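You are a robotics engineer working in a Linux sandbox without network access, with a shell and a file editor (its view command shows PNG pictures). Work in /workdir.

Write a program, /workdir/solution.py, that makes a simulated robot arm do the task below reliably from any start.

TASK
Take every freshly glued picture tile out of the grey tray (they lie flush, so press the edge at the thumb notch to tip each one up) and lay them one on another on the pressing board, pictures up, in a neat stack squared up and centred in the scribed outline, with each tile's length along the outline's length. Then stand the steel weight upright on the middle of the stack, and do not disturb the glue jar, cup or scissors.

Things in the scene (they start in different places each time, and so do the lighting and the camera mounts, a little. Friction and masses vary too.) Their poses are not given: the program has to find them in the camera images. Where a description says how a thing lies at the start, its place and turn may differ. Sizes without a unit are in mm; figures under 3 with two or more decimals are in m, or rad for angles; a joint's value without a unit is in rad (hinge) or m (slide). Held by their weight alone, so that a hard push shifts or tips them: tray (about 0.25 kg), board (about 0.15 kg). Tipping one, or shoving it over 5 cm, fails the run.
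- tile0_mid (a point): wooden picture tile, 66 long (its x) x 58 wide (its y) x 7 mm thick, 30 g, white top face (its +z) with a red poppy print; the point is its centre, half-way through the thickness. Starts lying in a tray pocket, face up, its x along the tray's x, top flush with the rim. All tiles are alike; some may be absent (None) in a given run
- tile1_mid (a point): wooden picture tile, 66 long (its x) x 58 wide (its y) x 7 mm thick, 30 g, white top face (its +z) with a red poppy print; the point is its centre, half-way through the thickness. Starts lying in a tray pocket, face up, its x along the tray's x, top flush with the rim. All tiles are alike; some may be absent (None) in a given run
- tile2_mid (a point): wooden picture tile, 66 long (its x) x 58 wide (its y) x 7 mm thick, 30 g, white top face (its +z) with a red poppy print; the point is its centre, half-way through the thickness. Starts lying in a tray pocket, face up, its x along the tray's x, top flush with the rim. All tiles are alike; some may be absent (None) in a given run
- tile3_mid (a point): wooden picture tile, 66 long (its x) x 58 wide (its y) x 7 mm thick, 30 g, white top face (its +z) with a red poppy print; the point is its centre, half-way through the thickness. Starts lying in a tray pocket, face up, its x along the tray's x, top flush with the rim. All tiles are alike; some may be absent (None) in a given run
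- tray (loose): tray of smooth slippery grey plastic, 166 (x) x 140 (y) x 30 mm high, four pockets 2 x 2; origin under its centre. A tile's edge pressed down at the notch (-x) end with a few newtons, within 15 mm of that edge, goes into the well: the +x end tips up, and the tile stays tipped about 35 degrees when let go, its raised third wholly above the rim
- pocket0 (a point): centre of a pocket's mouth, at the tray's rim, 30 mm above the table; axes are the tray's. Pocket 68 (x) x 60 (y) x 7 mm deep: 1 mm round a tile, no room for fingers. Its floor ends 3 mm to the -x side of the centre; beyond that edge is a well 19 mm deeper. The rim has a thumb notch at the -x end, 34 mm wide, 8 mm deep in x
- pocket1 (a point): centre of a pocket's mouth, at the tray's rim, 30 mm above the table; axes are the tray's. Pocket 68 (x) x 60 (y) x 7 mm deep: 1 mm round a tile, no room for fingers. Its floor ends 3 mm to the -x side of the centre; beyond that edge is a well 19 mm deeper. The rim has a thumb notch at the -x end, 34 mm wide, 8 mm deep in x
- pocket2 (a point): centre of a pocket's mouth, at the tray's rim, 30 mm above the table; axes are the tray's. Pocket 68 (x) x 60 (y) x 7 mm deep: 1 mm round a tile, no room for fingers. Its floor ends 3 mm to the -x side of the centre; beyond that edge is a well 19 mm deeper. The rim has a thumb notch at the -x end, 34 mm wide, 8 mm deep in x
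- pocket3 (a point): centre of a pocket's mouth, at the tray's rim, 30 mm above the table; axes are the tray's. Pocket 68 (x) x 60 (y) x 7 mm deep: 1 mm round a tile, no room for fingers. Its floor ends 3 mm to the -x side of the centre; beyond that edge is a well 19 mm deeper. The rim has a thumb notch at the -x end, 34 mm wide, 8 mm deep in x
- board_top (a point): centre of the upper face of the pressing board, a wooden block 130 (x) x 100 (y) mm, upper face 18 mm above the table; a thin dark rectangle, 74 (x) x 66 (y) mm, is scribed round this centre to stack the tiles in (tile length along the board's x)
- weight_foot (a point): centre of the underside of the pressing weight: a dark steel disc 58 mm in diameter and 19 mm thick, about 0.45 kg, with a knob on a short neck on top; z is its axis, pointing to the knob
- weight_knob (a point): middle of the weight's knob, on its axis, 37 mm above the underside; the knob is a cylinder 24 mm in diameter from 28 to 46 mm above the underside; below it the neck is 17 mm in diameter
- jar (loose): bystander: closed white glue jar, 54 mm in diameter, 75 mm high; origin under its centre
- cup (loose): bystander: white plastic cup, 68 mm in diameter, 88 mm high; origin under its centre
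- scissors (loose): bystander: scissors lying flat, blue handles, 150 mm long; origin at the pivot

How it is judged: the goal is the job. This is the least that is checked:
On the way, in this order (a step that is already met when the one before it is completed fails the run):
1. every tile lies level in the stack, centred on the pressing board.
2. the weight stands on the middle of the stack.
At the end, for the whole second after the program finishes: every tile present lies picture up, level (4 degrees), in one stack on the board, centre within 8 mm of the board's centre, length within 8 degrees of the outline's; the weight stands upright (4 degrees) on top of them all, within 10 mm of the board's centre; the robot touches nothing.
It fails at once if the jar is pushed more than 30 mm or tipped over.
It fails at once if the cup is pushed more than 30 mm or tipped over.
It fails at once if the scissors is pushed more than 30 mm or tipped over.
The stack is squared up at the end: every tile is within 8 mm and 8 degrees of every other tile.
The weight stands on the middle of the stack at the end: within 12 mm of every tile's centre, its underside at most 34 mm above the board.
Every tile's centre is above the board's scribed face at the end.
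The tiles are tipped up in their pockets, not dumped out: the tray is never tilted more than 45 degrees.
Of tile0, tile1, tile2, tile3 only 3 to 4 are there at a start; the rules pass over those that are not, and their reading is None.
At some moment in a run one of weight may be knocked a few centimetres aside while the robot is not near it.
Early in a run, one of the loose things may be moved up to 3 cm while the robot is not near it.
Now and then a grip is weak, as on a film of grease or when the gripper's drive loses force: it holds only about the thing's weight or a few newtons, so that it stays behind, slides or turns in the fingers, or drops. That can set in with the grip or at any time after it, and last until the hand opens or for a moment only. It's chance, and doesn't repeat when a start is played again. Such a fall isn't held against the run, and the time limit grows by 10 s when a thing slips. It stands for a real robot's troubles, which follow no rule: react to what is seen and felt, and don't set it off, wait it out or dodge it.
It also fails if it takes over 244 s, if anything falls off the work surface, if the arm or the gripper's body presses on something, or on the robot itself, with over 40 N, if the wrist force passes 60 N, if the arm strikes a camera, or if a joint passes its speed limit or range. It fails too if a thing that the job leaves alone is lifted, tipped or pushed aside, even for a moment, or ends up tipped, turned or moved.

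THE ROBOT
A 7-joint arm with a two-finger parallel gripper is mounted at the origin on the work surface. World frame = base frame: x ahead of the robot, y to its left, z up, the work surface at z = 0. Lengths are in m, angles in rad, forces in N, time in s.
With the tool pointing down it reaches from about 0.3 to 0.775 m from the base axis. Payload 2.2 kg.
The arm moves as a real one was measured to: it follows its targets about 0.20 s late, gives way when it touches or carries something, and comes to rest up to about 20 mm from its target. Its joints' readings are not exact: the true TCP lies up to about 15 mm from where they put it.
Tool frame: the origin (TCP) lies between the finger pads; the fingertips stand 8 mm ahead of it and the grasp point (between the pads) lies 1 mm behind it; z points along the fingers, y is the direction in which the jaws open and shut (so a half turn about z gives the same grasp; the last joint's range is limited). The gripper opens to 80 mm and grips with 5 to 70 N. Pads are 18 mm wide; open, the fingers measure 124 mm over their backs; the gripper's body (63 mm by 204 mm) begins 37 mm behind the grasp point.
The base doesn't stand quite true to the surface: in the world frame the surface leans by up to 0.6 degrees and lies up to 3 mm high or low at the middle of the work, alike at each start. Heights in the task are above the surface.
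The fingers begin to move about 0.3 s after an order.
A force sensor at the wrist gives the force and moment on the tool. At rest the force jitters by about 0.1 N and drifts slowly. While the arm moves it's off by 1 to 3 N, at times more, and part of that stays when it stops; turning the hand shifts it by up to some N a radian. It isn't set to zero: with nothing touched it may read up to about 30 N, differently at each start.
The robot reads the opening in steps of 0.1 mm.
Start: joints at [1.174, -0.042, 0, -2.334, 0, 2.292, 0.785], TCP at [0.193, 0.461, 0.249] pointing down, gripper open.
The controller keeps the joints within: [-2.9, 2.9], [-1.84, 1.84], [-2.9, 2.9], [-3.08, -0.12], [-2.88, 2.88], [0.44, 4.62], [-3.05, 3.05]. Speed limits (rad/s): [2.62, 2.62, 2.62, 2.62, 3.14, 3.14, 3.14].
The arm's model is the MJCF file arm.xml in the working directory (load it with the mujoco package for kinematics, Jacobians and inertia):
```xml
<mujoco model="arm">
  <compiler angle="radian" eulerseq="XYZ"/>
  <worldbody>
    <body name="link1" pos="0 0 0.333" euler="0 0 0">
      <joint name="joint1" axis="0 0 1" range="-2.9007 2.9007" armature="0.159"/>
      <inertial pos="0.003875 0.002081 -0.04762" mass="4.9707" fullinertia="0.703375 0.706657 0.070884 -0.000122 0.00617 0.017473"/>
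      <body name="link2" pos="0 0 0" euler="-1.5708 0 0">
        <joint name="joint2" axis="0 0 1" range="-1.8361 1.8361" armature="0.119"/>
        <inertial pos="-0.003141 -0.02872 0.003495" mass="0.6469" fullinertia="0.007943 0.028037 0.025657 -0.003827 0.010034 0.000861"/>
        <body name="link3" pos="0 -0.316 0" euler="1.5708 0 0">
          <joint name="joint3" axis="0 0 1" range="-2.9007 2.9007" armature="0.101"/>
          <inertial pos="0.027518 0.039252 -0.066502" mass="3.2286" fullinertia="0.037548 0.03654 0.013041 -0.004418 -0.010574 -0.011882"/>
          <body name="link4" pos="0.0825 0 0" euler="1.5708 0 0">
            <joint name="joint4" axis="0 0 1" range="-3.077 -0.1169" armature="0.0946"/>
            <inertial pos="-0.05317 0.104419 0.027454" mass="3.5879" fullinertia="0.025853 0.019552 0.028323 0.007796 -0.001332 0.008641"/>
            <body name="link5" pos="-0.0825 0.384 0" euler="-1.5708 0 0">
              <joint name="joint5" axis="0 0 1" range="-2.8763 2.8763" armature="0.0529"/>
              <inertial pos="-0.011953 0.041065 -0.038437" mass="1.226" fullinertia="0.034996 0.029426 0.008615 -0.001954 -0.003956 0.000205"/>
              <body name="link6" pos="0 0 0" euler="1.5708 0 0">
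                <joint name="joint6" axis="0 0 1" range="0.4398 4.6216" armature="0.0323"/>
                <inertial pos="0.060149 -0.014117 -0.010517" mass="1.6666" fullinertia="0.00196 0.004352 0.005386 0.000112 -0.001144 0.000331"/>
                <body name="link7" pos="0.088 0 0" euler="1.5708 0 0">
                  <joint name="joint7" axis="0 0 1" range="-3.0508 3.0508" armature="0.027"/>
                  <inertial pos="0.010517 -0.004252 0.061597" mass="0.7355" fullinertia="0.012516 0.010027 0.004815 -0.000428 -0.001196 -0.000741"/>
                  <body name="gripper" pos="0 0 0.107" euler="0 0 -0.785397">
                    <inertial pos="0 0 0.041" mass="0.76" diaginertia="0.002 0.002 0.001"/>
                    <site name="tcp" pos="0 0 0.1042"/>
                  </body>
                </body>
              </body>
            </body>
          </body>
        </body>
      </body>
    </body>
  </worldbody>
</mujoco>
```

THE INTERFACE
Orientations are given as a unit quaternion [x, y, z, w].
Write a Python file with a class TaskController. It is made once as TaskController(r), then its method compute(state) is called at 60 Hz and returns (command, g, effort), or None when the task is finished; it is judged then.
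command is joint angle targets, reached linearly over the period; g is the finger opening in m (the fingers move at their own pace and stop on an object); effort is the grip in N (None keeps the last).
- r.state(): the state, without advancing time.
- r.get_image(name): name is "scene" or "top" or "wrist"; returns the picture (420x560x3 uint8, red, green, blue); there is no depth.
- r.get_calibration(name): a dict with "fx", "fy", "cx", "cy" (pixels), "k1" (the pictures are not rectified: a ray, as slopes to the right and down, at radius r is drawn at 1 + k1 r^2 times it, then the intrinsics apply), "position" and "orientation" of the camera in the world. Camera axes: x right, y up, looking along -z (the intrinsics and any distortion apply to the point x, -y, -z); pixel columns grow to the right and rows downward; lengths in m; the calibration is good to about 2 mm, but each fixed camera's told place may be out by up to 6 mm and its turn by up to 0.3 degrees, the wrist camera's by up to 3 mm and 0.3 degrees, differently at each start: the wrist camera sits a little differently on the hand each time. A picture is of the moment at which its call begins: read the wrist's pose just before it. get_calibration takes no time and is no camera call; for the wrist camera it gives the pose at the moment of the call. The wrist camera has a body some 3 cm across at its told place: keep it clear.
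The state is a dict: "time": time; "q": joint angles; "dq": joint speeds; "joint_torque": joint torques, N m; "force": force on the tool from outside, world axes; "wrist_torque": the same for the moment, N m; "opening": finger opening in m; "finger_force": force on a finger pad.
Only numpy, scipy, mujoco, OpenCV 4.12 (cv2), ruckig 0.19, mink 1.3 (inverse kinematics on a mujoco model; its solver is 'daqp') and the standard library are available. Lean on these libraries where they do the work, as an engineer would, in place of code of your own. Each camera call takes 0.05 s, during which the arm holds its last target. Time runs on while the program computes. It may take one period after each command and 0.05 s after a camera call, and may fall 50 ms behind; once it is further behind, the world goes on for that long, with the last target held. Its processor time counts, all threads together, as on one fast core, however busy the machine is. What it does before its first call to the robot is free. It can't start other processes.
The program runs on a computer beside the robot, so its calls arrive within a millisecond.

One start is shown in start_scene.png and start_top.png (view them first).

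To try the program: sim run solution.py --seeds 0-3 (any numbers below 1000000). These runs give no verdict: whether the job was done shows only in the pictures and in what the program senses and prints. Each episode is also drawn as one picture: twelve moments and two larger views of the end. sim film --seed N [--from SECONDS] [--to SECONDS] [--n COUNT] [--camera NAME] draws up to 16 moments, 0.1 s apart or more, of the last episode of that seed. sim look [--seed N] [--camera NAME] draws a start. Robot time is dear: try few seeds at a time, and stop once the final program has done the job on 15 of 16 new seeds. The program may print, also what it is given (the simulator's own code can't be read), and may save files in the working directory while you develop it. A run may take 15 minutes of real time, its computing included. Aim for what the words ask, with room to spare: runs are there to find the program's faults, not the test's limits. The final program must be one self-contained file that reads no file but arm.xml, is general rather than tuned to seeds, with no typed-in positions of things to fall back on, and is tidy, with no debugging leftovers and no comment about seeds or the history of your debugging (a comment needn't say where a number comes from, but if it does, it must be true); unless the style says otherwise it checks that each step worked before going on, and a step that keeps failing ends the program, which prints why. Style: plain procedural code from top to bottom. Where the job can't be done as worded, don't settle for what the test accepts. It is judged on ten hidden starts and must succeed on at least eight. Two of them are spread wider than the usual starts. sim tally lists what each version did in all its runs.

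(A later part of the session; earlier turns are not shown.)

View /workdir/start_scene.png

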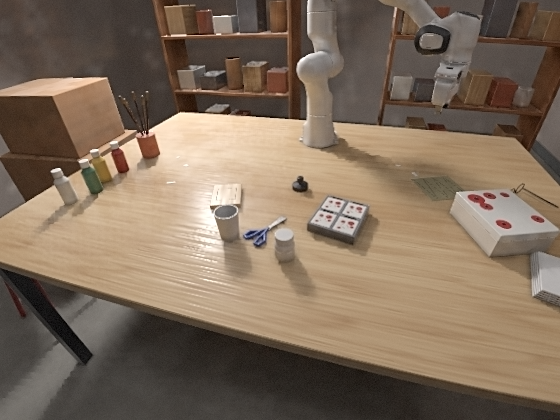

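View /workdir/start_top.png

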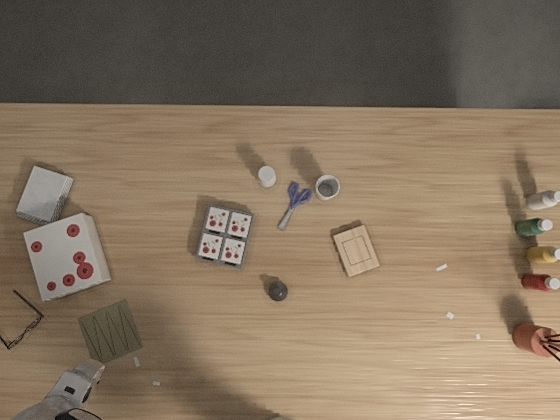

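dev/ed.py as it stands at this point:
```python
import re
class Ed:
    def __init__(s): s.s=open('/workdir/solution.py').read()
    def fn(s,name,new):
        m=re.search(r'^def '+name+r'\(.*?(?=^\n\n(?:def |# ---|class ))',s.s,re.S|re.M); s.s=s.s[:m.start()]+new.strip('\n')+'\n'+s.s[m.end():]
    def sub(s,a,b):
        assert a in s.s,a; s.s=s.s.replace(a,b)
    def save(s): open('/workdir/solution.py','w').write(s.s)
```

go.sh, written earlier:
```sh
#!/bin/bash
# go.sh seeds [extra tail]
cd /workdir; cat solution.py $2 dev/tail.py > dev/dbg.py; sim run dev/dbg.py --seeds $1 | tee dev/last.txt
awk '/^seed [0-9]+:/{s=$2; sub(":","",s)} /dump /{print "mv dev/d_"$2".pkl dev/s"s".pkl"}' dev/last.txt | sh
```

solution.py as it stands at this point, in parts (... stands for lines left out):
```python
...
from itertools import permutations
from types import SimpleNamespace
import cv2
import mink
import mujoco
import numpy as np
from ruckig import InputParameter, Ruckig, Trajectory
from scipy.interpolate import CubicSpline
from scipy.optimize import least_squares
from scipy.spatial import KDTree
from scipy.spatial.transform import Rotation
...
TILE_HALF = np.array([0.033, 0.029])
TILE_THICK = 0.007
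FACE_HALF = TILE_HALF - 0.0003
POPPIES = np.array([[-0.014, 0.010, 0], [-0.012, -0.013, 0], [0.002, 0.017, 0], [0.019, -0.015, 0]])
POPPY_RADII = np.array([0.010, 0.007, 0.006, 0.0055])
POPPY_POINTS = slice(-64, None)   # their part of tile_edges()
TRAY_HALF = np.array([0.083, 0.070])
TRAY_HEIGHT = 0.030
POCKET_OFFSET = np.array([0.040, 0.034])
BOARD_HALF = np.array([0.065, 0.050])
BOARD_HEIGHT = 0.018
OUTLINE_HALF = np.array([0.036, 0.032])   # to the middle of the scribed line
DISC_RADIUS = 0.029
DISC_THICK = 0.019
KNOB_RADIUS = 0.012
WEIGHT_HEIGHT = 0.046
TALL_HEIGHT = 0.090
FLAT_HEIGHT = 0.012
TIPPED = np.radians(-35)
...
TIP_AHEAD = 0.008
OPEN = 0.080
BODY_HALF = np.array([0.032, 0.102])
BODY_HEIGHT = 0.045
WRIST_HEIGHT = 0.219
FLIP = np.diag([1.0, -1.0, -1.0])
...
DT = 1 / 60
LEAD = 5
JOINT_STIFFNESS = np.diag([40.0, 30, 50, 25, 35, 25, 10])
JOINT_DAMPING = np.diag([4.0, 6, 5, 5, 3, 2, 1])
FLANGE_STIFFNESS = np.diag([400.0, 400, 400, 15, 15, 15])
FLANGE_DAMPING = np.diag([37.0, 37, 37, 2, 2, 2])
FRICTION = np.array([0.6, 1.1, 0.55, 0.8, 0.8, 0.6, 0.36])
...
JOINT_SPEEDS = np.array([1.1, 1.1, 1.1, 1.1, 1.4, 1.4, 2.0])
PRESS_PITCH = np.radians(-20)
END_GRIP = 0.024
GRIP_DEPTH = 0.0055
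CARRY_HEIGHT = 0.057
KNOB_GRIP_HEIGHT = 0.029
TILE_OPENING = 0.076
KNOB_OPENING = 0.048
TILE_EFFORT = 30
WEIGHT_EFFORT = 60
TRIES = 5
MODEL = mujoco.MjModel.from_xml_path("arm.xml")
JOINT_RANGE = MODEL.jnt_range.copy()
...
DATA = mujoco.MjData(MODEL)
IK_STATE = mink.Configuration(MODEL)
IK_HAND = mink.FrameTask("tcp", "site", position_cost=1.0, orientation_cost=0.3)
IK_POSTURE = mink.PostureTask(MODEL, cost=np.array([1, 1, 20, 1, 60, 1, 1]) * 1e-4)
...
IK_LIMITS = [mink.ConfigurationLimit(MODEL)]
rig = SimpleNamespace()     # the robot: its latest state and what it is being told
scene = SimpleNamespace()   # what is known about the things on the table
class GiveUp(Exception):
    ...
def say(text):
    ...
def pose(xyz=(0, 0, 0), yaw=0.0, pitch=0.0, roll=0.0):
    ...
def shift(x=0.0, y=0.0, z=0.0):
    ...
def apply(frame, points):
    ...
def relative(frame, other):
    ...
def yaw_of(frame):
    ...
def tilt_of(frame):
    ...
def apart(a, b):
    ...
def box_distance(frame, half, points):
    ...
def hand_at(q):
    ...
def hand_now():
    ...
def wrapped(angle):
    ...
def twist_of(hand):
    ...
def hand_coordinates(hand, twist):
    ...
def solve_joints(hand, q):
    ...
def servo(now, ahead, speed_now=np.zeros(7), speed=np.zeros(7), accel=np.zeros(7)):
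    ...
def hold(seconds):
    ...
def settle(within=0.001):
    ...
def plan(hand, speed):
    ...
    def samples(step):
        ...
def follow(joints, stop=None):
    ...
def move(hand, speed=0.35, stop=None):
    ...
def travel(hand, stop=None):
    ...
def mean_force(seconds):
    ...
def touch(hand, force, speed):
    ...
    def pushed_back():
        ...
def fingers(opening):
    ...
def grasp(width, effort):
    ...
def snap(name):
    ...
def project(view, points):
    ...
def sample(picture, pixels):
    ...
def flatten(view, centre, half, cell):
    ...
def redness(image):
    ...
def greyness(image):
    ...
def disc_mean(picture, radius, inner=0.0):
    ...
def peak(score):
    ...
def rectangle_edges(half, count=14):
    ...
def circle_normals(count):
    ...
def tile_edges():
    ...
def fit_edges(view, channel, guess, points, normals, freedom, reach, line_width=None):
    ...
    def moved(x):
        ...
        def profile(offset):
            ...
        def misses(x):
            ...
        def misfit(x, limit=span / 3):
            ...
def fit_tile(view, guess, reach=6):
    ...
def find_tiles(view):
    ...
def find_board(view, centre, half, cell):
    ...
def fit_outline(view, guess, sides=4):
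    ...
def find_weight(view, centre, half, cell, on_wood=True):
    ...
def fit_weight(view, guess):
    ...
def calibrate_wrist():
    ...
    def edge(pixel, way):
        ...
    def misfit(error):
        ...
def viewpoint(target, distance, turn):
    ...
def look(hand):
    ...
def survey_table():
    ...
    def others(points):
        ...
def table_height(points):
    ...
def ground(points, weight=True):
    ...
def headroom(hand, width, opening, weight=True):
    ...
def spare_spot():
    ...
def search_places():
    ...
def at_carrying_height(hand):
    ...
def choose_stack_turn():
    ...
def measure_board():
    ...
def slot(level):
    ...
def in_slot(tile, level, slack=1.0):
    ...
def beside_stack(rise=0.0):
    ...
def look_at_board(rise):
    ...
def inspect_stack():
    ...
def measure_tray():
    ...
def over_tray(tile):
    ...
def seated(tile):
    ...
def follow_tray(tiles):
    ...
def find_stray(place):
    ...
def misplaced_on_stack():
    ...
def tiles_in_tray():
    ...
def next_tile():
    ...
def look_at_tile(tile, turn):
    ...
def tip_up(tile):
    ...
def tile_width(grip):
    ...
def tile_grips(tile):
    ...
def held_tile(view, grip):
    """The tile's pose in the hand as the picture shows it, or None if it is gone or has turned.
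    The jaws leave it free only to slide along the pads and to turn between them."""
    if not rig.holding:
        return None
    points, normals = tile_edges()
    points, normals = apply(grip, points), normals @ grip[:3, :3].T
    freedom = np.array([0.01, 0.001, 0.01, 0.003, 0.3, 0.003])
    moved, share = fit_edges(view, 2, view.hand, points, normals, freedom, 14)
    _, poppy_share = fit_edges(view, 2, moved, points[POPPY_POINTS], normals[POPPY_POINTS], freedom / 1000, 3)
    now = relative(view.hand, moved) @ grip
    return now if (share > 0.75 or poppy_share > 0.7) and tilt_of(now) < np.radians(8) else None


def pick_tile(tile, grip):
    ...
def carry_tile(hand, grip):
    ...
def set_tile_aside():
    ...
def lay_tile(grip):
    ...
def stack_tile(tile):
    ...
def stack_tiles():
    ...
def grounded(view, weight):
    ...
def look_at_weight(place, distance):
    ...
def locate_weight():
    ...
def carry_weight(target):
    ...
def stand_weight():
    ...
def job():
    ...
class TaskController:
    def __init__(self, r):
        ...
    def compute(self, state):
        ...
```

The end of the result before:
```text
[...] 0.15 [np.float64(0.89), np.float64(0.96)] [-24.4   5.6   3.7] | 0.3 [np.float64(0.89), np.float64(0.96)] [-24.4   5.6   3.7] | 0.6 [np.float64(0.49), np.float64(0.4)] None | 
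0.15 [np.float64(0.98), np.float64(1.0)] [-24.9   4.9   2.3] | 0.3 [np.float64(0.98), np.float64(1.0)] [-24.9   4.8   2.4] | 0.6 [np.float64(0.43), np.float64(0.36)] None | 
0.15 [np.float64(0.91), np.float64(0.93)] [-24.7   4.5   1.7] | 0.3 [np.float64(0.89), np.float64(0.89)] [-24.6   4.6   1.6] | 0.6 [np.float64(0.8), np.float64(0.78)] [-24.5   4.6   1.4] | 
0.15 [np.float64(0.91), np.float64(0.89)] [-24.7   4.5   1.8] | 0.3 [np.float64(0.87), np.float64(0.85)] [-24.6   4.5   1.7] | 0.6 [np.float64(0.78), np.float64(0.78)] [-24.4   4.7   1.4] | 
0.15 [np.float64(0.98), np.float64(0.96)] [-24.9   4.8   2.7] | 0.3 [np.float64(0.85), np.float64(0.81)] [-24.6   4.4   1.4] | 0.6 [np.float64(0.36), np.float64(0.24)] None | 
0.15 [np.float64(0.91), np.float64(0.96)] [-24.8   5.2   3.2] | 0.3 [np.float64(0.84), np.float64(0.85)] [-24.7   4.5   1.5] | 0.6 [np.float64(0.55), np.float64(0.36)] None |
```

```bash
cd /workdir; python - <<'E'
import sys,re; sys.path.insert(0,'dev')
from ed import Ed
e=Ed()
e.sub("(share > 0.75 or poppy_share > 0.7)","(share + poppy_share) / 2 > 0.55")
e.save()
E
dev/go.sh 61; cat solution.py
```

```text
seed 61: ran (151.94 s, 1.31 s of it while the program computed)
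  peaks (forces smoothed over 0.04 s; joint_speed as a share of its limit): {'wrist_N': 5.54, 'joint_speed': 0.64}
  printed:
      26.8 s  there is no room beside the stack for this grip
      45.0 s  slot 1 [2.5, 0.3, 1.3, -0.2, -0.3, -1.9]
      45.0 s  1 of 3 tiles stacked
      59.8 s  there is no room beside the stack for this grip
      75.8 s  there is no room beside the stack for this grip
      93.8 s  slot 2 [1.9, 0.5, 0.9, -0.2, -0.8, -2.4]
      93.8 s  2 of 3 tiles stacked
     115.0 s  there is no room beside the stack for this grip
     133.0 s  slot 3 [2.1, 0.8, 1.3, 0.4, -0.7, -2.7]
     133.0 s  3 of 3 tiles stacked
     150.2 s  done: the weight stands on the stack
    weight err [-0.6, -1.6, 21.0] turn 0.0 min shares {'outline': 0.75, 'weight': 0.85, 'held': 0.83}
    dump 2165219 mount [ 1.3  -0.85 -1.91]
seed 61 drawn, picture: /workdir/pics/film_23_61.png
1 run
"""Stack the picture tiles on the pressing board and stand the weight on them.

The top camera says roughly where things are. Everything is measured again with the wrist
camera just before it is touched, so that the error of the joint readings cancels.

Poses are 4 x 4 matrices with z up. The hand's origin is between the fingertips, its x points
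to the camera's side and its jaws move along y. A tile's origin is the centre of its picture.
Functions that move the robot are generators that yield once per control period.
"""
from itertools import permutations
from types import SimpleNamespace

import cv2
import mink
import mujoco
import numpy as np
from ruckig import InputParameter, Ruckig, Trajectory
from scipy.interpolate import CubicSpline
from scipy.optimize import least_squares
from scipy.spatial import KDTree
from scipy.spatial.transform import Rotation

cv2.setNumThreads(1)

# The things.
TILE_HALF = np.array([0.033, 0.029])
TILE_THICK = 0.007
FACE_HALF = TILE_HALF - 0.0003
POPPIES = np.array([[-0.014, 0.010, 0], [-0.012, -0.013, 0], [0.002, 0.017, 0], [0.019, -0.015, 0]])
POPPY_RADII = np.array([0.010, 0.007, 0.006, 0.0055])
POPPY_POINTS = slice(-64, None)   # their part of tile_edges()
TRAY_HALF = np.array([0.083, 0.070])
TRAY_HEIGHT = 0.030
POCKET_OFFSET = np.array([0.040, 0.034])
BOARD_HALF = np.array([0.065, 0.050])
BOARD_HEIGHT = 0.018
OUTLINE_HALF = np.array([0.036, 0.032])   # to the middle of the scribed line
DISC_RADIUS = 0.029
DISC_THICK = 0.019
KNOB_RADIUS = 0.012
WEIGHT_HEIGHT = 0.046
TALL_HEIGHT = 0.090
FLAT_HEIGHT = 0.012
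TIPPED = np.radians(-35)

# The hand.
TIP_AHEAD = 0.008
OPEN = 0.080
BODY_HALF = np.array([0.032, 0.102])
BODY_HEIGHT = 0.045
WRIST_HEIGHT = 0.219
FLIP = np.diag([1.0, -1.0, -1.0])

# The arm's own servo (a joint spring plus a spring at the flange) and its joint friction.
DT = 1 / 60
LEAD = 5
JOINT_STIFFNESS = np.diag([40.0, 30, 50, 25, 35, 25, 10])
JOINT_DAMPING = np.diag([4.0, 6, 5, 5, 3, 2, 1])
FLANGE_STIFFNESS = np.diag([400.0, 400, 400, 15, 15, 15])
FLANGE_DAMPING = np.diag([37.0, 37, 37, 2, 2, 2])
FRICTION = np.array([0.6, 1.1, 0.55, 0.8, 0.8, 0.6, 0.36])

# How the job is done.
JOINT_SPEEDS = np.array([1.1, 1.1, 1.1, 1.1, 1.4, 1.4, 2.0])
PRESS_PITCH = np.radians(-20)
END_GRIP = 0.024
GRIP_DEPTH = 0.0055
CARRY_HEIGHT = 0.057
KNOB_GRIP_HEIGHT = 0.029
TILE_OPENING = 0.076
KNOB_OPENING = 0.048
TILE_EFFORT = 30
WEIGHT_EFFORT = 60
TRIES = 5

MODEL = mujoco.MjModel.from_xml_path("arm.xml")
JOINT_RANGE = MODEL.jnt_range.copy()
MODEL.jnt_range += [0.15, -0.15]
DATA = mujoco.MjData(MODEL)
IK_STATE = mink.Configuration(MODEL)
IK_HAND = mink.FrameTask("tcp", "site", position_cost=1.0, orientation_cost=0.3)
IK_POSTURE = mink.PostureTask(MODEL, cost=np.array([1, 1, 20, 1, 60, 1, 1]) * 1e-4)
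IK_POSTURE.set_target(np.zeros(7))
IK_LIMITS = [mink.ConfigurationLimit(MODEL)]

rig = SimpleNamespace()     # the robot: its latest state and what it is being told
scene = SimpleNamespace()   # what is known about the things on the table


class GiveUp(Exception):
    """A step keeps failing; the message says which."""


def say(text):
    print(f"{rig.state['time']:6.1f} s  {text}")


# ---------------------------------------------------------------- geometry

def pose(xyz=(0, 0, 0), yaw=0.0, pitch=0.0, roll=0.0):
    out = np.eye(4)
    out[:3, :3] = Rotation.from_euler("ZYX", [yaw, pitch, roll]).as_matrix()
    out[:3, 3] = xyz
    return out


def shift(x=0.0, y=0.0, z=0.0):
    out = np.eye(4)
    out[:3, 3] = x, y, z
    return out


def apply(frame, points):
    return np.asarray(points) @ frame[:3, :3].T + frame[:3, 3]


def relative(frame, other):
    return np.linalg.inv(frame) @ other


def yaw_of(frame):
    return np.arctan2(frame[1, 0], frame[0, 0])


def tilt_of(frame):
    return np.arccos(np.clip(frame[2, 2], -1, 1))


def apart(a, b):
    """Horizontal distance between two poses."""
    return np.linalg.norm(a[:2, 3] - b[:2, 3])


def box_distance(frame, half, points):
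    """Horizontal distance of points from the rectangle of that half size round a frame."""
    local = apply(np.linalg.inv(pose(frame[:3, 3], yaw_of(frame))), points)[..., :2]
    return np.linalg.norm(np.maximum(np.abs(local) - half, 0), axis=-1)


def hand_at(q):
    DATA.qpos[:] = q
    mujoco.mj_kinematics(MODEL, DATA)
    tool = DATA.site_xmat[0].reshape(3, 3)
    out = np.eye(4)
    out[:3, :3] = tool @ FLIP
    out[:3, 3] = DATA.site_xpos[0] + TIP_AHEAD * tool[:, 2]
    return out


def hand_now():
    return hand_at(rig.state["q"])


def wrapped(angle):
    return (angle + np.pi) % (2 * np.pi) - np.pi


def twist_of(hand):
    """About how far a hand pose turns the last joint from the middle of its range."""
    return wrapped(yaw_of(hand) - np.arctan2(hand[1, 3], hand[0, 3]) - np.pi / 4)


def hand_coordinates(hand, twist):
    """Position, yaw, pitch and roll. The yaw is the one nearest to `twist` that the last joint
    can reach."""
    reachable = twist + wrapped(twist_of(hand) - twist)
    if abs(reachable) > np.pi + 0.15:
        reachable = twist_of(hand)
    angles = Rotation.from_matrix(hand[:3, :3]).as_euler("ZYX")
    return np.r_[hand[:3, 3], np.arctan2(hand[1, 3], hand[0, 3]) + np.pi / 4 + reachable, angles[1:]]


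def solve_joints(hand, q):
    tcp = apply(hand, [0, 0, TIP_AHEAD])
    IK_HAND.set_target(mink.SE3.from_rotation_and_translation(
        mink.SO3.from_matrix(hand[:3, :3] @ FLIP), tcp))
    IK_STATE.update(q)
    for _ in range(12):
        step = mink.solve_ik(IK_STATE, [IK_HAND, IK_POSTURE], 1.0, "daqp", limits=IK_LIMITS)
        size = np.abs(step).max()
        IK_STATE.integrate_inplace(step, min(1.0, 0.2 / max(size, 1e-9)))
        if size < 1e-4:
            break
    return IK_STATE.q.copy()


# ---------------------------------------------------------------- motion

def servo(now, ahead, speed_now=np.zeros(7), speed=np.zeros(7), accel=np.zeros(7)):
    """Set the joint targets that put the soft, sticky arm on `now`, heading for `ahead`."""
    q, dq = rig.state["q"], rig.state["dq"]
    DATA.qpos[:] = q
    mujoco.mj_fwdPosition(MODEL, DATA)
    jac, inertial = np.zeros((6, 7)), np.zeros(7)
    mujoco.mj_jacBody(MODEL, DATA, jac[:3], jac[3:], MODEL.body("gripper").id)
    mujoco.mj_mulM(MODEL, DATA, inertial, accel)
    stiffness = JOINT_STIFFNESS + jac.T @ FLANGE_STIFFNESS @ jac
    damping = JOINT_DAMPING + jac.T @ FLANGE_DAMPING @ jac
    error = now - q
    rig.bias = np.clip(rig.bias + 6 * DT * np.clip(stiffness @ error, -0.55 * FRICTION, 0.55 * FRICTION),
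                       -6 * FRICTION, 6 * FRICTION)
    torque = (inertial + damping @ (speed + 0.8 * (speed_now - dq)) + rig.bias
              + 0.9 * FRICTION * np.clip((speed + 9 * error) / 0.005, -1, 1))
    rig.command = np.clip(ahead + 0.5 * error + np.linalg.solve(stiffness, torque), *JOINT_RANGE.T)
    rig.joints = now
    if rig.holding and rig.state["opening"] < rig.holding:
        rig.holding, rig.lost_at = None, hand_now()


def hold(seconds):
    for _ in range(round(seconds / DT)):
        servo(rig.joints, rig.joints)
        yield


def settle(within=0.001):
    """Hold until the hand is still and on its target."""
    target = hand_at(rig.joints)
    for _ in range(45):
        if (np.linalg.norm(hand_now()[:3, 3] - target[:3, 3]) < within
                and np.abs(rig.state["dq"]).max() < 0.02):
            return
        yield from hold(DT)


def plan(hand, speed):
    """Joint samples, one per period, that take the hand along a straight line to a pose."""
    start, end = (hand_coordinates(h, -rig.joints[6]) for h in (hand_at(rig.joints), hand))
    length = np.linalg.norm(end[:3] - start[:3])
    pieces = 2 + int(length / 0.05 + np.abs(end - start)[3:].max() / 0.25)
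    joints = [rig.joints]
    for between in np.linspace(start, end, pieces + 1)[1:]:
        joints.append(solve_joints(pose(between[:3], *between[3:]), joints[-1]))
    if np.linalg.norm(hand_at(joints[-1])[:3, 3] - hand[:3, 3]) > 0.004:
        raise GiveUp(f"the point {hand[:3, 3].round(3)} is out of reach")
    # The path's parameter is the time that it takes at full speed.
    spans = np.maximum(np.abs(np.diff(joints, axis=0) / JOINT_SPEEDS).max(1), length / pieces / speed)
    knots = np.r_[0, np.cumsum(spans + 1e-4)]
    path = CubicSpline(knots, joints, bc_type="natural")
    effort = max(np.abs(path(knots, 1) / JOINT_SPEEDS).max() / 2.7, length / knots[-1] / 0.75, 0.05)
    timing, profile = InputParameter(1), Trajectory(1)
    timing.target_position = [knots[-1]]
    timing.max_velocity, timing.max_acceleration, timing.max_jerk = [1.0], [1 / effort], [4.5 / effort]
    Ruckig(1).calculate(timing, profile)

    def samples(step):
        times = np.minimum(np.arange(0, profile.duration + 3 * step, step), profile.duration)
        return path([profile.at_time(t)[0][0] for t in times])

    sharpest = np.abs(np.diff(samples(DT), 2, axis=0)).max() / DT ** 2
    return np.pad(samples(DT / np.sqrt(max(sharpest / 8, 1))), ((LEAD, LEAD), (0, 0)), mode="edge")


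def follow(joints, stop=None):
    """Run through joint samples. Returns the index at which `stop` came true, or None."""
    speeds = np.gradient(joints, DT, axis=0)
    accels = np.gradient(speeds, DT, axis=0)
    for i in range(len(joints) - LEAD):
        if stop and stop():
            return i
        servo(joints[i], joints[i + LEAD], speeds[i], speeds[i + LEAD], accels[i + LEAD])
        yield
    return None


def move(hand, speed=0.35, stop=None):
    """Go straight to a pose. Returns True if `stop` came true and the arm braked on the way."""
    if np.allclose(hand_at(rig.joints), hand, atol=3e-4):
        return False
    joints = plan(hand, speed)
    stopped = yield from follow(joints, stop)
    if stopped is not None:
        pace = np.r_[0, np.ones(LEAD), np.linspace(1, 0, 20), np.zeros(LEAD)]
        path = CubicSpline(np.arange(len(joints)), joints)
        yield from follow(path(np.minimum(stopped + np.cumsum(pace), len(joints) - 1)))
    return stopped is not None


def travel(hand, stop=None):
    """Like move, but by a way nearer to the robot if the straight one passes the jar or the cup."""
    here, way = hand_at(rig.joints), []
    if apart(here, hand) > 0.12 and min(here[2, 3], hand[2, 3]) < TALL_HEIGHT + 0.02:
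        line = np.linspace(here[:2, 3], hand[:2, 3], 24)
        in_the_way = scene.tall[KDTree(line).query(scene.tall)[0] < 0.08]
        clear = max(in_the_way[:, 0].min(initial=2.0) - 0.09, 0.48)
        way = [shift(clear - end[0, 3]) @ end for end in (here, hand) if end[0, 3] > clear + 0.005]
    for goal in (*way, hand):
        if (yield from move(goal, stop=stop)):
            return True
    return False


def mean_force(seconds):
    readings = []
    for _ in hold(seconds):
        readings.append(rig.state["force"])
        yield
    return np.mean(readings, axis=0)


def touch(hand, force, speed):
    """Go slowly to a pose. Returns True if something pushed back before it was reached."""
    yield from settle()
    free = yield from mean_force(0.1)
    bias = rig.bias.copy()
    back = hand_now()[:3, 3] - hand[:3, 3]
    back /= np.linalg.norm(back)
    recent = [0.0] * 3

    def pushed_back():
        recent.append((rig.state["force"] - free) @ back)
        return min(recent[-3:]) > force

    met = (yield from follow(plan(hand, speed), pushed_back)) is not None
    if met or np.mean(recent[-6:]) > force / 2:
        rig.joints, rig.bias = rig.state["q"].copy(), bias
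    return met


def fingers(opening):
    """Order the fingers and wait until they have arrived or stopped on something."""
    rig.opening, rig.holding = opening, None
    seen = []
    while len(seen) < 150 and abs(rig.state["opening"] - opening) > 0.001:
        seen.append(rig.state["opening"])
        if len(seen) > 35 and np.ptp(seen[-8:]) < 0.0002:
            break
        yield from hold(DT)


def grasp(width, effort):
    """Shut the fingers on a thing of that width, and watch it from then on. Returns success."""
    rig.effort, rig.lost_at = effort, None
    yield from fingers(width - 0.012)
    if abs(rig.state["opening"] - width) < 0.004:
        rig.holding = width - 0.005
    return rig.holding is not None


# ---------------------------------------------------------------- cameras

def snap(name):
    """A picture with its camera's pose (x right, y down, z ahead) and optics."""
    told = rig.robot.get_calibration(name)
    hand = hand_at(rig.robot.state()["q"])
    image = rig.robot.get_image(name).astype(np.float32)
    frame = np.eye(4)
    frame[:3, :3] = Rotation.from_quat(told["orientation"]).as_matrix() @ FLIP
    frame[:3, 3] = told["position"]
    if name == "wrist":
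        frame = frame @ shift(*rig.mount_error)
    optics = np.array([[told["fx"], 0, told["cx"]], [0, told["fy"], told["cy"]], [0, 0, 1]])
    return SimpleNamespace(image=image, frame=frame, optics=optics, hand=hand,
                           distortion=np.array([told["k1"], 0, 0, 0]))


def project(view, points):
    local = (points - view.frame[:3, 3]) @ view.frame[:3, :3]
    slopes = local[..., :2] / np.maximum(local[..., 2:], 0.01)
    spread = 1 + view.distortion[0] * np.minimum((slopes ** 2).sum(-1, keepdims=True), 2)
    return slopes * spread * np.diag(view.optics)[:2] + view.optics[:2, 2]


def sample(picture, pixels):
    pixels = pixels.astype(np.float32)
    return cv2.remap(picture, pixels[..., 0], pixels[..., 1], cv2.INTER_LINEAR,
                     borderMode=cv2.BORDER_REPLICATE)


def flatten(view, centre, half, cell):
    """The picture redrawn on a level grid (rows along x, columns along y), and the grid."""
    xs, ys = (np.arange(-h, h, cell) for h in half)
    grid = np.stack(np.meshgrid(xs, ys, [0.0], indexing="ij"), -1)[:, :, 0] + centre
    return sample(view.image, project(view, grid)), grid


def redness(image):
    """High on a poppy, near zero or below on wood, white and blue."""
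    red, green, blue = cv2.split(cv2.GaussianBlur(image, (0, 0), 0.8))
    return (red - green - np.abs(green - blue)) / (red + 10)
< truncated lines 399-885 >
...int(scene.tray, 0.25, pose(yaw=yaw_of(scene.tray), pitch=pitch)))
        tiles = [tile for tile in find_tiles(view) if over_tray(tile)]
        if tiles:
            follow_tray(tiles)
            return tiles
    return []


def next_tile():
    """The tile to take next: strays first, then those in the tray, then any that a search finds."""
    while scene.strays:
        tile = yield from find_stray(scene.strays.pop())
        if tile is not None:
            return tile
    tiles = yield from tiles_in_tray()
    if tiles:
        return min(tiles, key=lambda tile: (seated(tile), apart(tile, scene.board)))
    for place in search_places():
        tile = yield from find_stray(place)
        if tile is not None:
            return tile
    raise GiveUp("a tile is missing: it is nowhere to be seen with its picture up")


def look_at_tile(tile, turn):
    """Measure a tile again from close by; None if it is not there."""
    for distance, lean in ((0.16, 0.0), (0.21, 0.2)):
        view = yield from look(viewpoint(tile, distance, turn @ pose(pitch=lean)))
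        near = [seen for seen in find_tiles(view) if np.linalg.norm(seen[:3, 3] - tile[:3, 3]) < 0.032]
        if near:
            return min(near, key=lambda seen: apart(seen, tile))
        seen, share = fit_tile(view, tile, 12)
        if share > 0.75:
            return seen
    return None


def tip_up(tile):
    """Press a tile's notch end into the well with the shut fingers. Returns the pose that the
    tile should then have, or None. The hand leans, so that it presses with the fingertips' near
    edge, but so little that its body stays above the weight."""
    rig.opening = 0.0
    tile = yield from look_at_tile(tile, pose(yaw=yaw_of(tile), pitch=PRESS_PITCH))
    if tile is None:
        return None
    follow_tray([tile])
    level = pose(tile[:3, 3], yaw_of(tile))
    press = shift(-0.031) @ pose(pitch=PRESS_PITCH) @ shift(0.009)
    yield from fingers(0.0)
    yield from move(level @ shift(z=0.007) @ press)
    yield from touch(level @ shift(z=-0.019) @ press, 4.0, 0.02)
    yield from hold(0.15)
    yield from move(level @ shift(-0.004, 0, 0.012) @ press, 0.06)
    return level @ shift(-0.006) @ pose(pitch=TIPPED)


def tile_width(grip):
    return 2 * np.abs(grip[1, :2]) @ TILE_HALF


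def tile_grips(tile):
    """The workable ways to take a tile, best first, each as the tile's pose in the hand: across
    its width or its length, by its middle or by its end."""
    options = []
    for quarter in range(4):
        end = END_GRIP if quarter % 2 == 0 else END_GRIP - 0.004
        for along in (0.0, end):
            grip = pose([-along, 0, GRIP_DEPTH], quarter * np.pi / 2)
            hands = [target @ np.linalg.inv(grip) for target in (tile, slot(scene.stacked + 1))]
            taking, laying = (headroom(hand, tile_width(grip), TILE_OPENING) for hand in hands)
            awkward = sum(abs(twist_of(hand) + np.pi / 4) + 5 * (abs(twist_of(hand)) > 2.7) for hand in hands)
            if taking > 0.003 - GRIP_DEPTH:
                options.append((1000 * (min(taking, 0) + min(laying, 0)) - 0.4 * awkward
                                - quarter % 2 - 20 * along, grip))
    return [grip for _, grip in sorted(options, key=lambda option: -option[0])]


def held_tile(view, grip):
    """The tile's pose in the hand as the picture shows it, or None if it is gone or has turned.
    The jaws leave it free only to slide along the pads and to turn between them."""
    if not rig.holding:
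        return None
    points, normals = tile_edges()
    points, normals = apply(grip, points), normals @ grip[:3, :3].T
    freedom = np.array([0.01, 0.001, 0.01, 0.003, 0.3, 0.003])
    moved, share = fit_edges(view, 2, view.hand, points, normals, freedom, 14)
    _, poppy_share = fit_edges(view, 2, moved, points[POPPY_POINTS], normals[POPPY_POINTS], freedom / 1000, 3)
    now = relative(view.hand, moved) @ grip
    return now if (share + poppy_share) / 2 > 0.55 and tilt_of(now) < np.radians(8) else None


def pick_tile(tile, grip):
    """Take a tile and hold it level at carrying height. Returns its pose in the hand, or None
    if the fingers did not get it."""
    hand = tile @ np.linalg.inv(grip)
    opening = min(OPEN, tile_width(grip) + 0.016)
    yield from fingers(opening)
    # The weight may have been knocked here unseen, so the guarded approach starts above it.
    approach = max(0.016, table_height(hand[:3, 3]) + WEIGHT_HEIGHT + 0.003 - hand[2, 3])
    yield from move(hand @ shift(z=approach))
    if (yield from touch(hand, 3.5, 0.025)):
        yield from move(hand_now() @ shift(z=0.001))
    yield from settle()
    short = relative(hand, hand_now())[2, 3]
    got = short < GRIP_DEPTH - 0.001 and (yield from grasp(tile_width(grip), TILE_EFFORT))
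    if not got:
        scene.misses += 1
        yield from fingers(opening)
    slope = np.r_[0.008 * hand[2, 0] / np.sin(-TIPPED) * hand[:2, 0], 0]
    out = shift(*slope) @ shift(z=max(0.036, at_carrying_height(hand)[2, 3] - hand[2, 3])) @ hand
    yield from move(out, 0.07)
    return shift(z=-short) @ grip if got else None


def carry_tile(hand, grip):
    """Take the tile in the hand to a pose, stopping for a look at it whenever the fingers' force
    changes. Returns its pose in the hand, or None if it is gone or has turned."""
    stopped = True
    while stopped and grip is not None:
        squeeze = rig.state["finger_force"]
        stopped = rig.holding and (yield from travel(
            hand, lambda: abs(rig.state["finger_force"] - squeeze) > 0.4 * TILE_EFFORT))
        yield from settle(0.004)
        grip = held_tile(snap("wrist"), grip)
    return grip


def set_tile_aside():
    """Put the tile in the hand, however it hangs, on a free place on the table, or note where it
    fell. The hand leans forward, so that a tile that hangs down lands picture up."""
    spot = spare_spot()
    for hand in (shift(z=0.05) @ at_carrying_height(hand_now()),
                 spot @ pose([0, 0, CARRY_HEIGHT + 0.05], pitch=0.25), spot @ pose([0, 0, 0.07], pitch=0.25)):
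        if rig.holding:
            yield from travel(hand)
    if rig.holding:
        yield from touch(spot @ pose([0.01, 0, 0.006], pitch=0.25), 2.5, 0.03)
    scene.strays.append((hand_now() if rig.holding else rig.lost_at) @ shift(-0.015))
    scene.stack_in_doubt |= apart(scene.strays[-1], scene.board) < 0.12
    yield from fingers(OPEN)
    yield from move(shift(z=0.02) @ at_carrying_height(hand_now()))


def lay_tile(grip):
    """Lay the tile in the hand on the stack, by touch. Returns False if it slipped on the way."""
    place = slot(scene.stacked + 1)
    hand = place @ np.linalg.inv(grip)
    above = at_carrying_height(hand)
    grip = yield from carry_tile(above, grip)
    grip = yield from carry_tile(shift(z=0.008) @ hand, grip)
    if grip is None:
        return False
    yield from touch(shift(z=-0.002) @ place @ np.linalg.inv(grip), 2.0, 0.012)
    # Ease off first: fingertips that rest on the tile below would drag it as they open.
    yield from move(shift(z=0.0012) @ hand_now())
    yield from fingers(min(OPEN, tile_width(grip) + 0.014))
    yield from move(above)
    return True


def stack_tile(tile):
    """One try at adding a tile to the stack. Returns what went wrong, or None."""
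    grips = [] if seated(tile) else tile_grips(tile)
    if not grips and over_tray(tile):
        tile = yield from tip_up(tile)
        if tile is None:
            return "the tile was not in its pocket"
        grips = [shift(-END_GRIP, 0, GRIP_DEPTH)]
    if not grips:
        return "there is no room for the fingers round the tile"
    grip = grips[scene.misses % len(grips)]
    rig.opening = min(OPEN, tile_width(grip) + 0.016)
    seen = yield from look_at_tile(tile, tile @ np.linalg.inv(grip))
    if seen is None or tilt_of(relative(tile, seen)) > np.radians(12):
        scene.strays.append(tile)
        return "the tile does not lie as expected"
    grip = yield from pick_tile(seen, grip)
    if grip is None:
        scene.strays.append(seen)
        return "the fingers did not get the tile"

    grip = yield from carry_tile(at_carrying_height(hand_now()), grip)
    if scene.cramped and over_tray(seen):
        yield from set_tile_aside()
        return "there is no room beside the stack for this grip"
    grip = yield from carry_tile(beside_stack(), grip)
    if grip is not None:
        yield from inspect_stack()
        if scene.stack_in_doubt:
            yield from set_tile_aside()
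            return "the stack needs putting right first"
    if grip is None or not (yield from lay_tile(grip)):
        yield from set_tile_aside()
        return "the tile slipped"

    before = scene.stacked
    yield from inspect_stack()
    if scene.stacked <= before:
        if not scene.stack_in_doubt:
            scene.strays.append(scene.board)
        return "the tile did not land in its place"
    return None


def stack_tiles():
    """Stack tiles until all that were counted lie in the stack and the tray is seen to be empty."""
    failures, highest = 0, scene.stacked
    while True:
        tile = yield from misplaced_on_stack()
        if tile is None and scene.stacked >= scene.total:
            scene.total = scene.stacked + len((yield from tiles_in_tray()))
            if scene.stacked == scene.total:
                return
        trouble = yield from stack_tile((yield from next_tile()) if tile is None else tile)
        say(trouble or f"{scene.stacked} of {scene.total} tiles stacked")
        if scene.stacked > highest:
            failures, highest, scene.misses = 0, scene.stacked, 0
        failures += trouble is not None
        if failures == TRIES:
            raise GiveUp(f"a tile cannot be stacked: {trouble}")


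# ---------------------------------------------------------------- the weight

def grounded(view, weight):
    """The weight's pose, slid along the line of sight until it stands on what is under it."""
    foot = np.median(ground(weight[:3, 3] + 0.01 * circle_normals(9), weight=False))
    sight = view.frame[:3, 3] - apply(weight, [0, 0, DISC_THICK])
    return shift(*sight * (foot - weight[2, 3]) / sight[2]) @ weight


def look_at_weight(place, distance):
    """Look for the weight near a place. Returns whether it was found."""
    place = shift(*place[:2, 3], ground(place[None, :3, 3], weight=False)[0])
    view = yield from look(viewpoint(place, distance, pose()))
    rough = find_weight(view, place[:3, 3], (0.36 * distance, 0.55 * distance), 0.0015, on_wood=False)
    if rough is None:
        return False
    weight, share = fit_weight(view, grounded(view, rough))
    if share > 0.45:
        scene.weight = grounded(view, weight)
    return share > 0.45


def locate_weight():
    for place in (scene.weight, *search_places()):
        if (yield from look_at_weight(place, 0.30)) and (yield from look_at_weight(scene.weight, 0.20)):
            return
    raise GiveUp("the weight is not to be seen standing anywhere")


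def carry_weight(target):
    """Take the weight by its knob and stand it on a target. Returns whether it stayed in the hand."""
    knob = scene.weight @ shift(z=KNOB_GRIP_HEIGHT)
    hand = max((knob @ pose(yaw=yaw) for yaw in (0.0, 0.5, -0.5, 1.0, -1.0, 1.5)),
               key=lambda hand: min(headroom(hand, 2 * KNOB_RADIUS, KNOB_OPENING, weight=False), 0.005))
    yield from fingers(KNOB_OPENING)
    yield from move(shift(z=0.026) @ hand)
    if (yield from touch(hand, 3.5, 0.04)):
        yield from move(shift(z=0.004) @ hand_now())
    yield from settle()
    held_at = hand_now()[2, 3] - scene.weight[2, 3]
    high = max(slot(scene.total)[2, 3], scene.weight[2, 3]) + 0.016 + held_at
    if not (yield from grasp(2 * KNOB_RADIUS, WEIGHT_EFFORT)):
        yield from fingers(KNOB_OPENING)
    yield from move(pose([*hand[:2, 3], high], yaw_of(hand)), 0.12)
    if rig.holding:
        yield from travel(pose([*target[:2, 3], high], yaw_of(hand)))
    if rig.holding:
        yield from move(pose(target[:3, 3] + [0, 0, held_at + 0.016], yaw_of(hand)))
        yield from touch(pose(target[:3, 3] + [0, 0, held_at - 0.007], yaw_of(hand)), 3.5, 0.015)
    kept = rig.holding is not None
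    if kept:
        scene.weight = shift(*target[:3, 3])
    elif rig.lost_at is not None:
        scene.weight = shift(*rig.lost_at[:2, 3])
    yield from fingers(KNOB_OPENING)
    yield from move(shift(z=0.03) @ hand_now())
    return kept


def stand_weight():
    """One try at standing the weight on the stack. Returns what went wrong, or None."""
    yield from locate_weight()
    if not (yield from carry_weight(slot(scene.total))):
        trouble = "the weight slipped"
        yield from locate_weight()
    elif (yield from look_at_weight(scene.weight, 0.19)) and apart(scene.weight, scene.board) < 0.005:
        return None
    else:
        trouble = "the weight is not on the middle of the stack"
        yield from locate_weight()
        if apart(scene.weight, scene.board) < 0.012:
            return trouble
    scene.stack_in_doubt = apart(scene.weight, scene.board) < 0.15
    for _ in range(TRIES):
        if box_distance(scene.board, BOARD_HALF, scene.weight[:3, 3]) > DISC_RADIUS:
            return trouble
        yield from carry_weight(spare_spot())
        yield from locate_weight()
    raise GiveUp("the weight cannot be cleared off the board to check the stack")


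# ---------------------------------------------------------------- the job

def job():
    scene.stacked, scene.strays, scene.misses, scene.stack_in_doubt = 0, [], 0, False
    try:
        survey_table()
        choose_stack_turn()
        yield from hold(0.4)
        calibrate_wrist()
        rough = scene.board
        if not (yield from measure_board()):
            raise GiveUp("the outline on the board is not to be seen")
        # Bring the bystanders from the top camera's reckoning into the arm's.
        offset = np.clip(scene.board[:2, 3] - rough[:2, 3], -0.02, 0.02)
        scene.tall, scene.flat = scene.tall + offset, scene.flat + offset
        yield from measure_tray()
        for _ in range(TRIES):
            yield from stack_tiles()
            trouble = yield from stand_weight()
            say(trouble or "done: the weight stands on the stack")
            if trouble is None:
                return
        raise GiveUp(f"the weight cannot be stood on the stack: {trouble}")
    except GiveUp as reason:
        say(f"giving up: {reason}")


class TaskController:
    def __init__(self, r):
        rig.robot, rig.state = r, r.state()
        rig.joints = np.array(rig.state["q"])
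        rig.bias, rig.mount_error = np.zeros(7), np.zeros(3)
        rig.opening, rig.effort = OPEN, TILE_EFFORT
        rig.holding, rig.lost_at = None, None
        self.steps = job()

    def compute(self, state):
        rig.state = state
        for _ in self.steps:
            return rig.command, rig.opening, rig.effort
        return None
```

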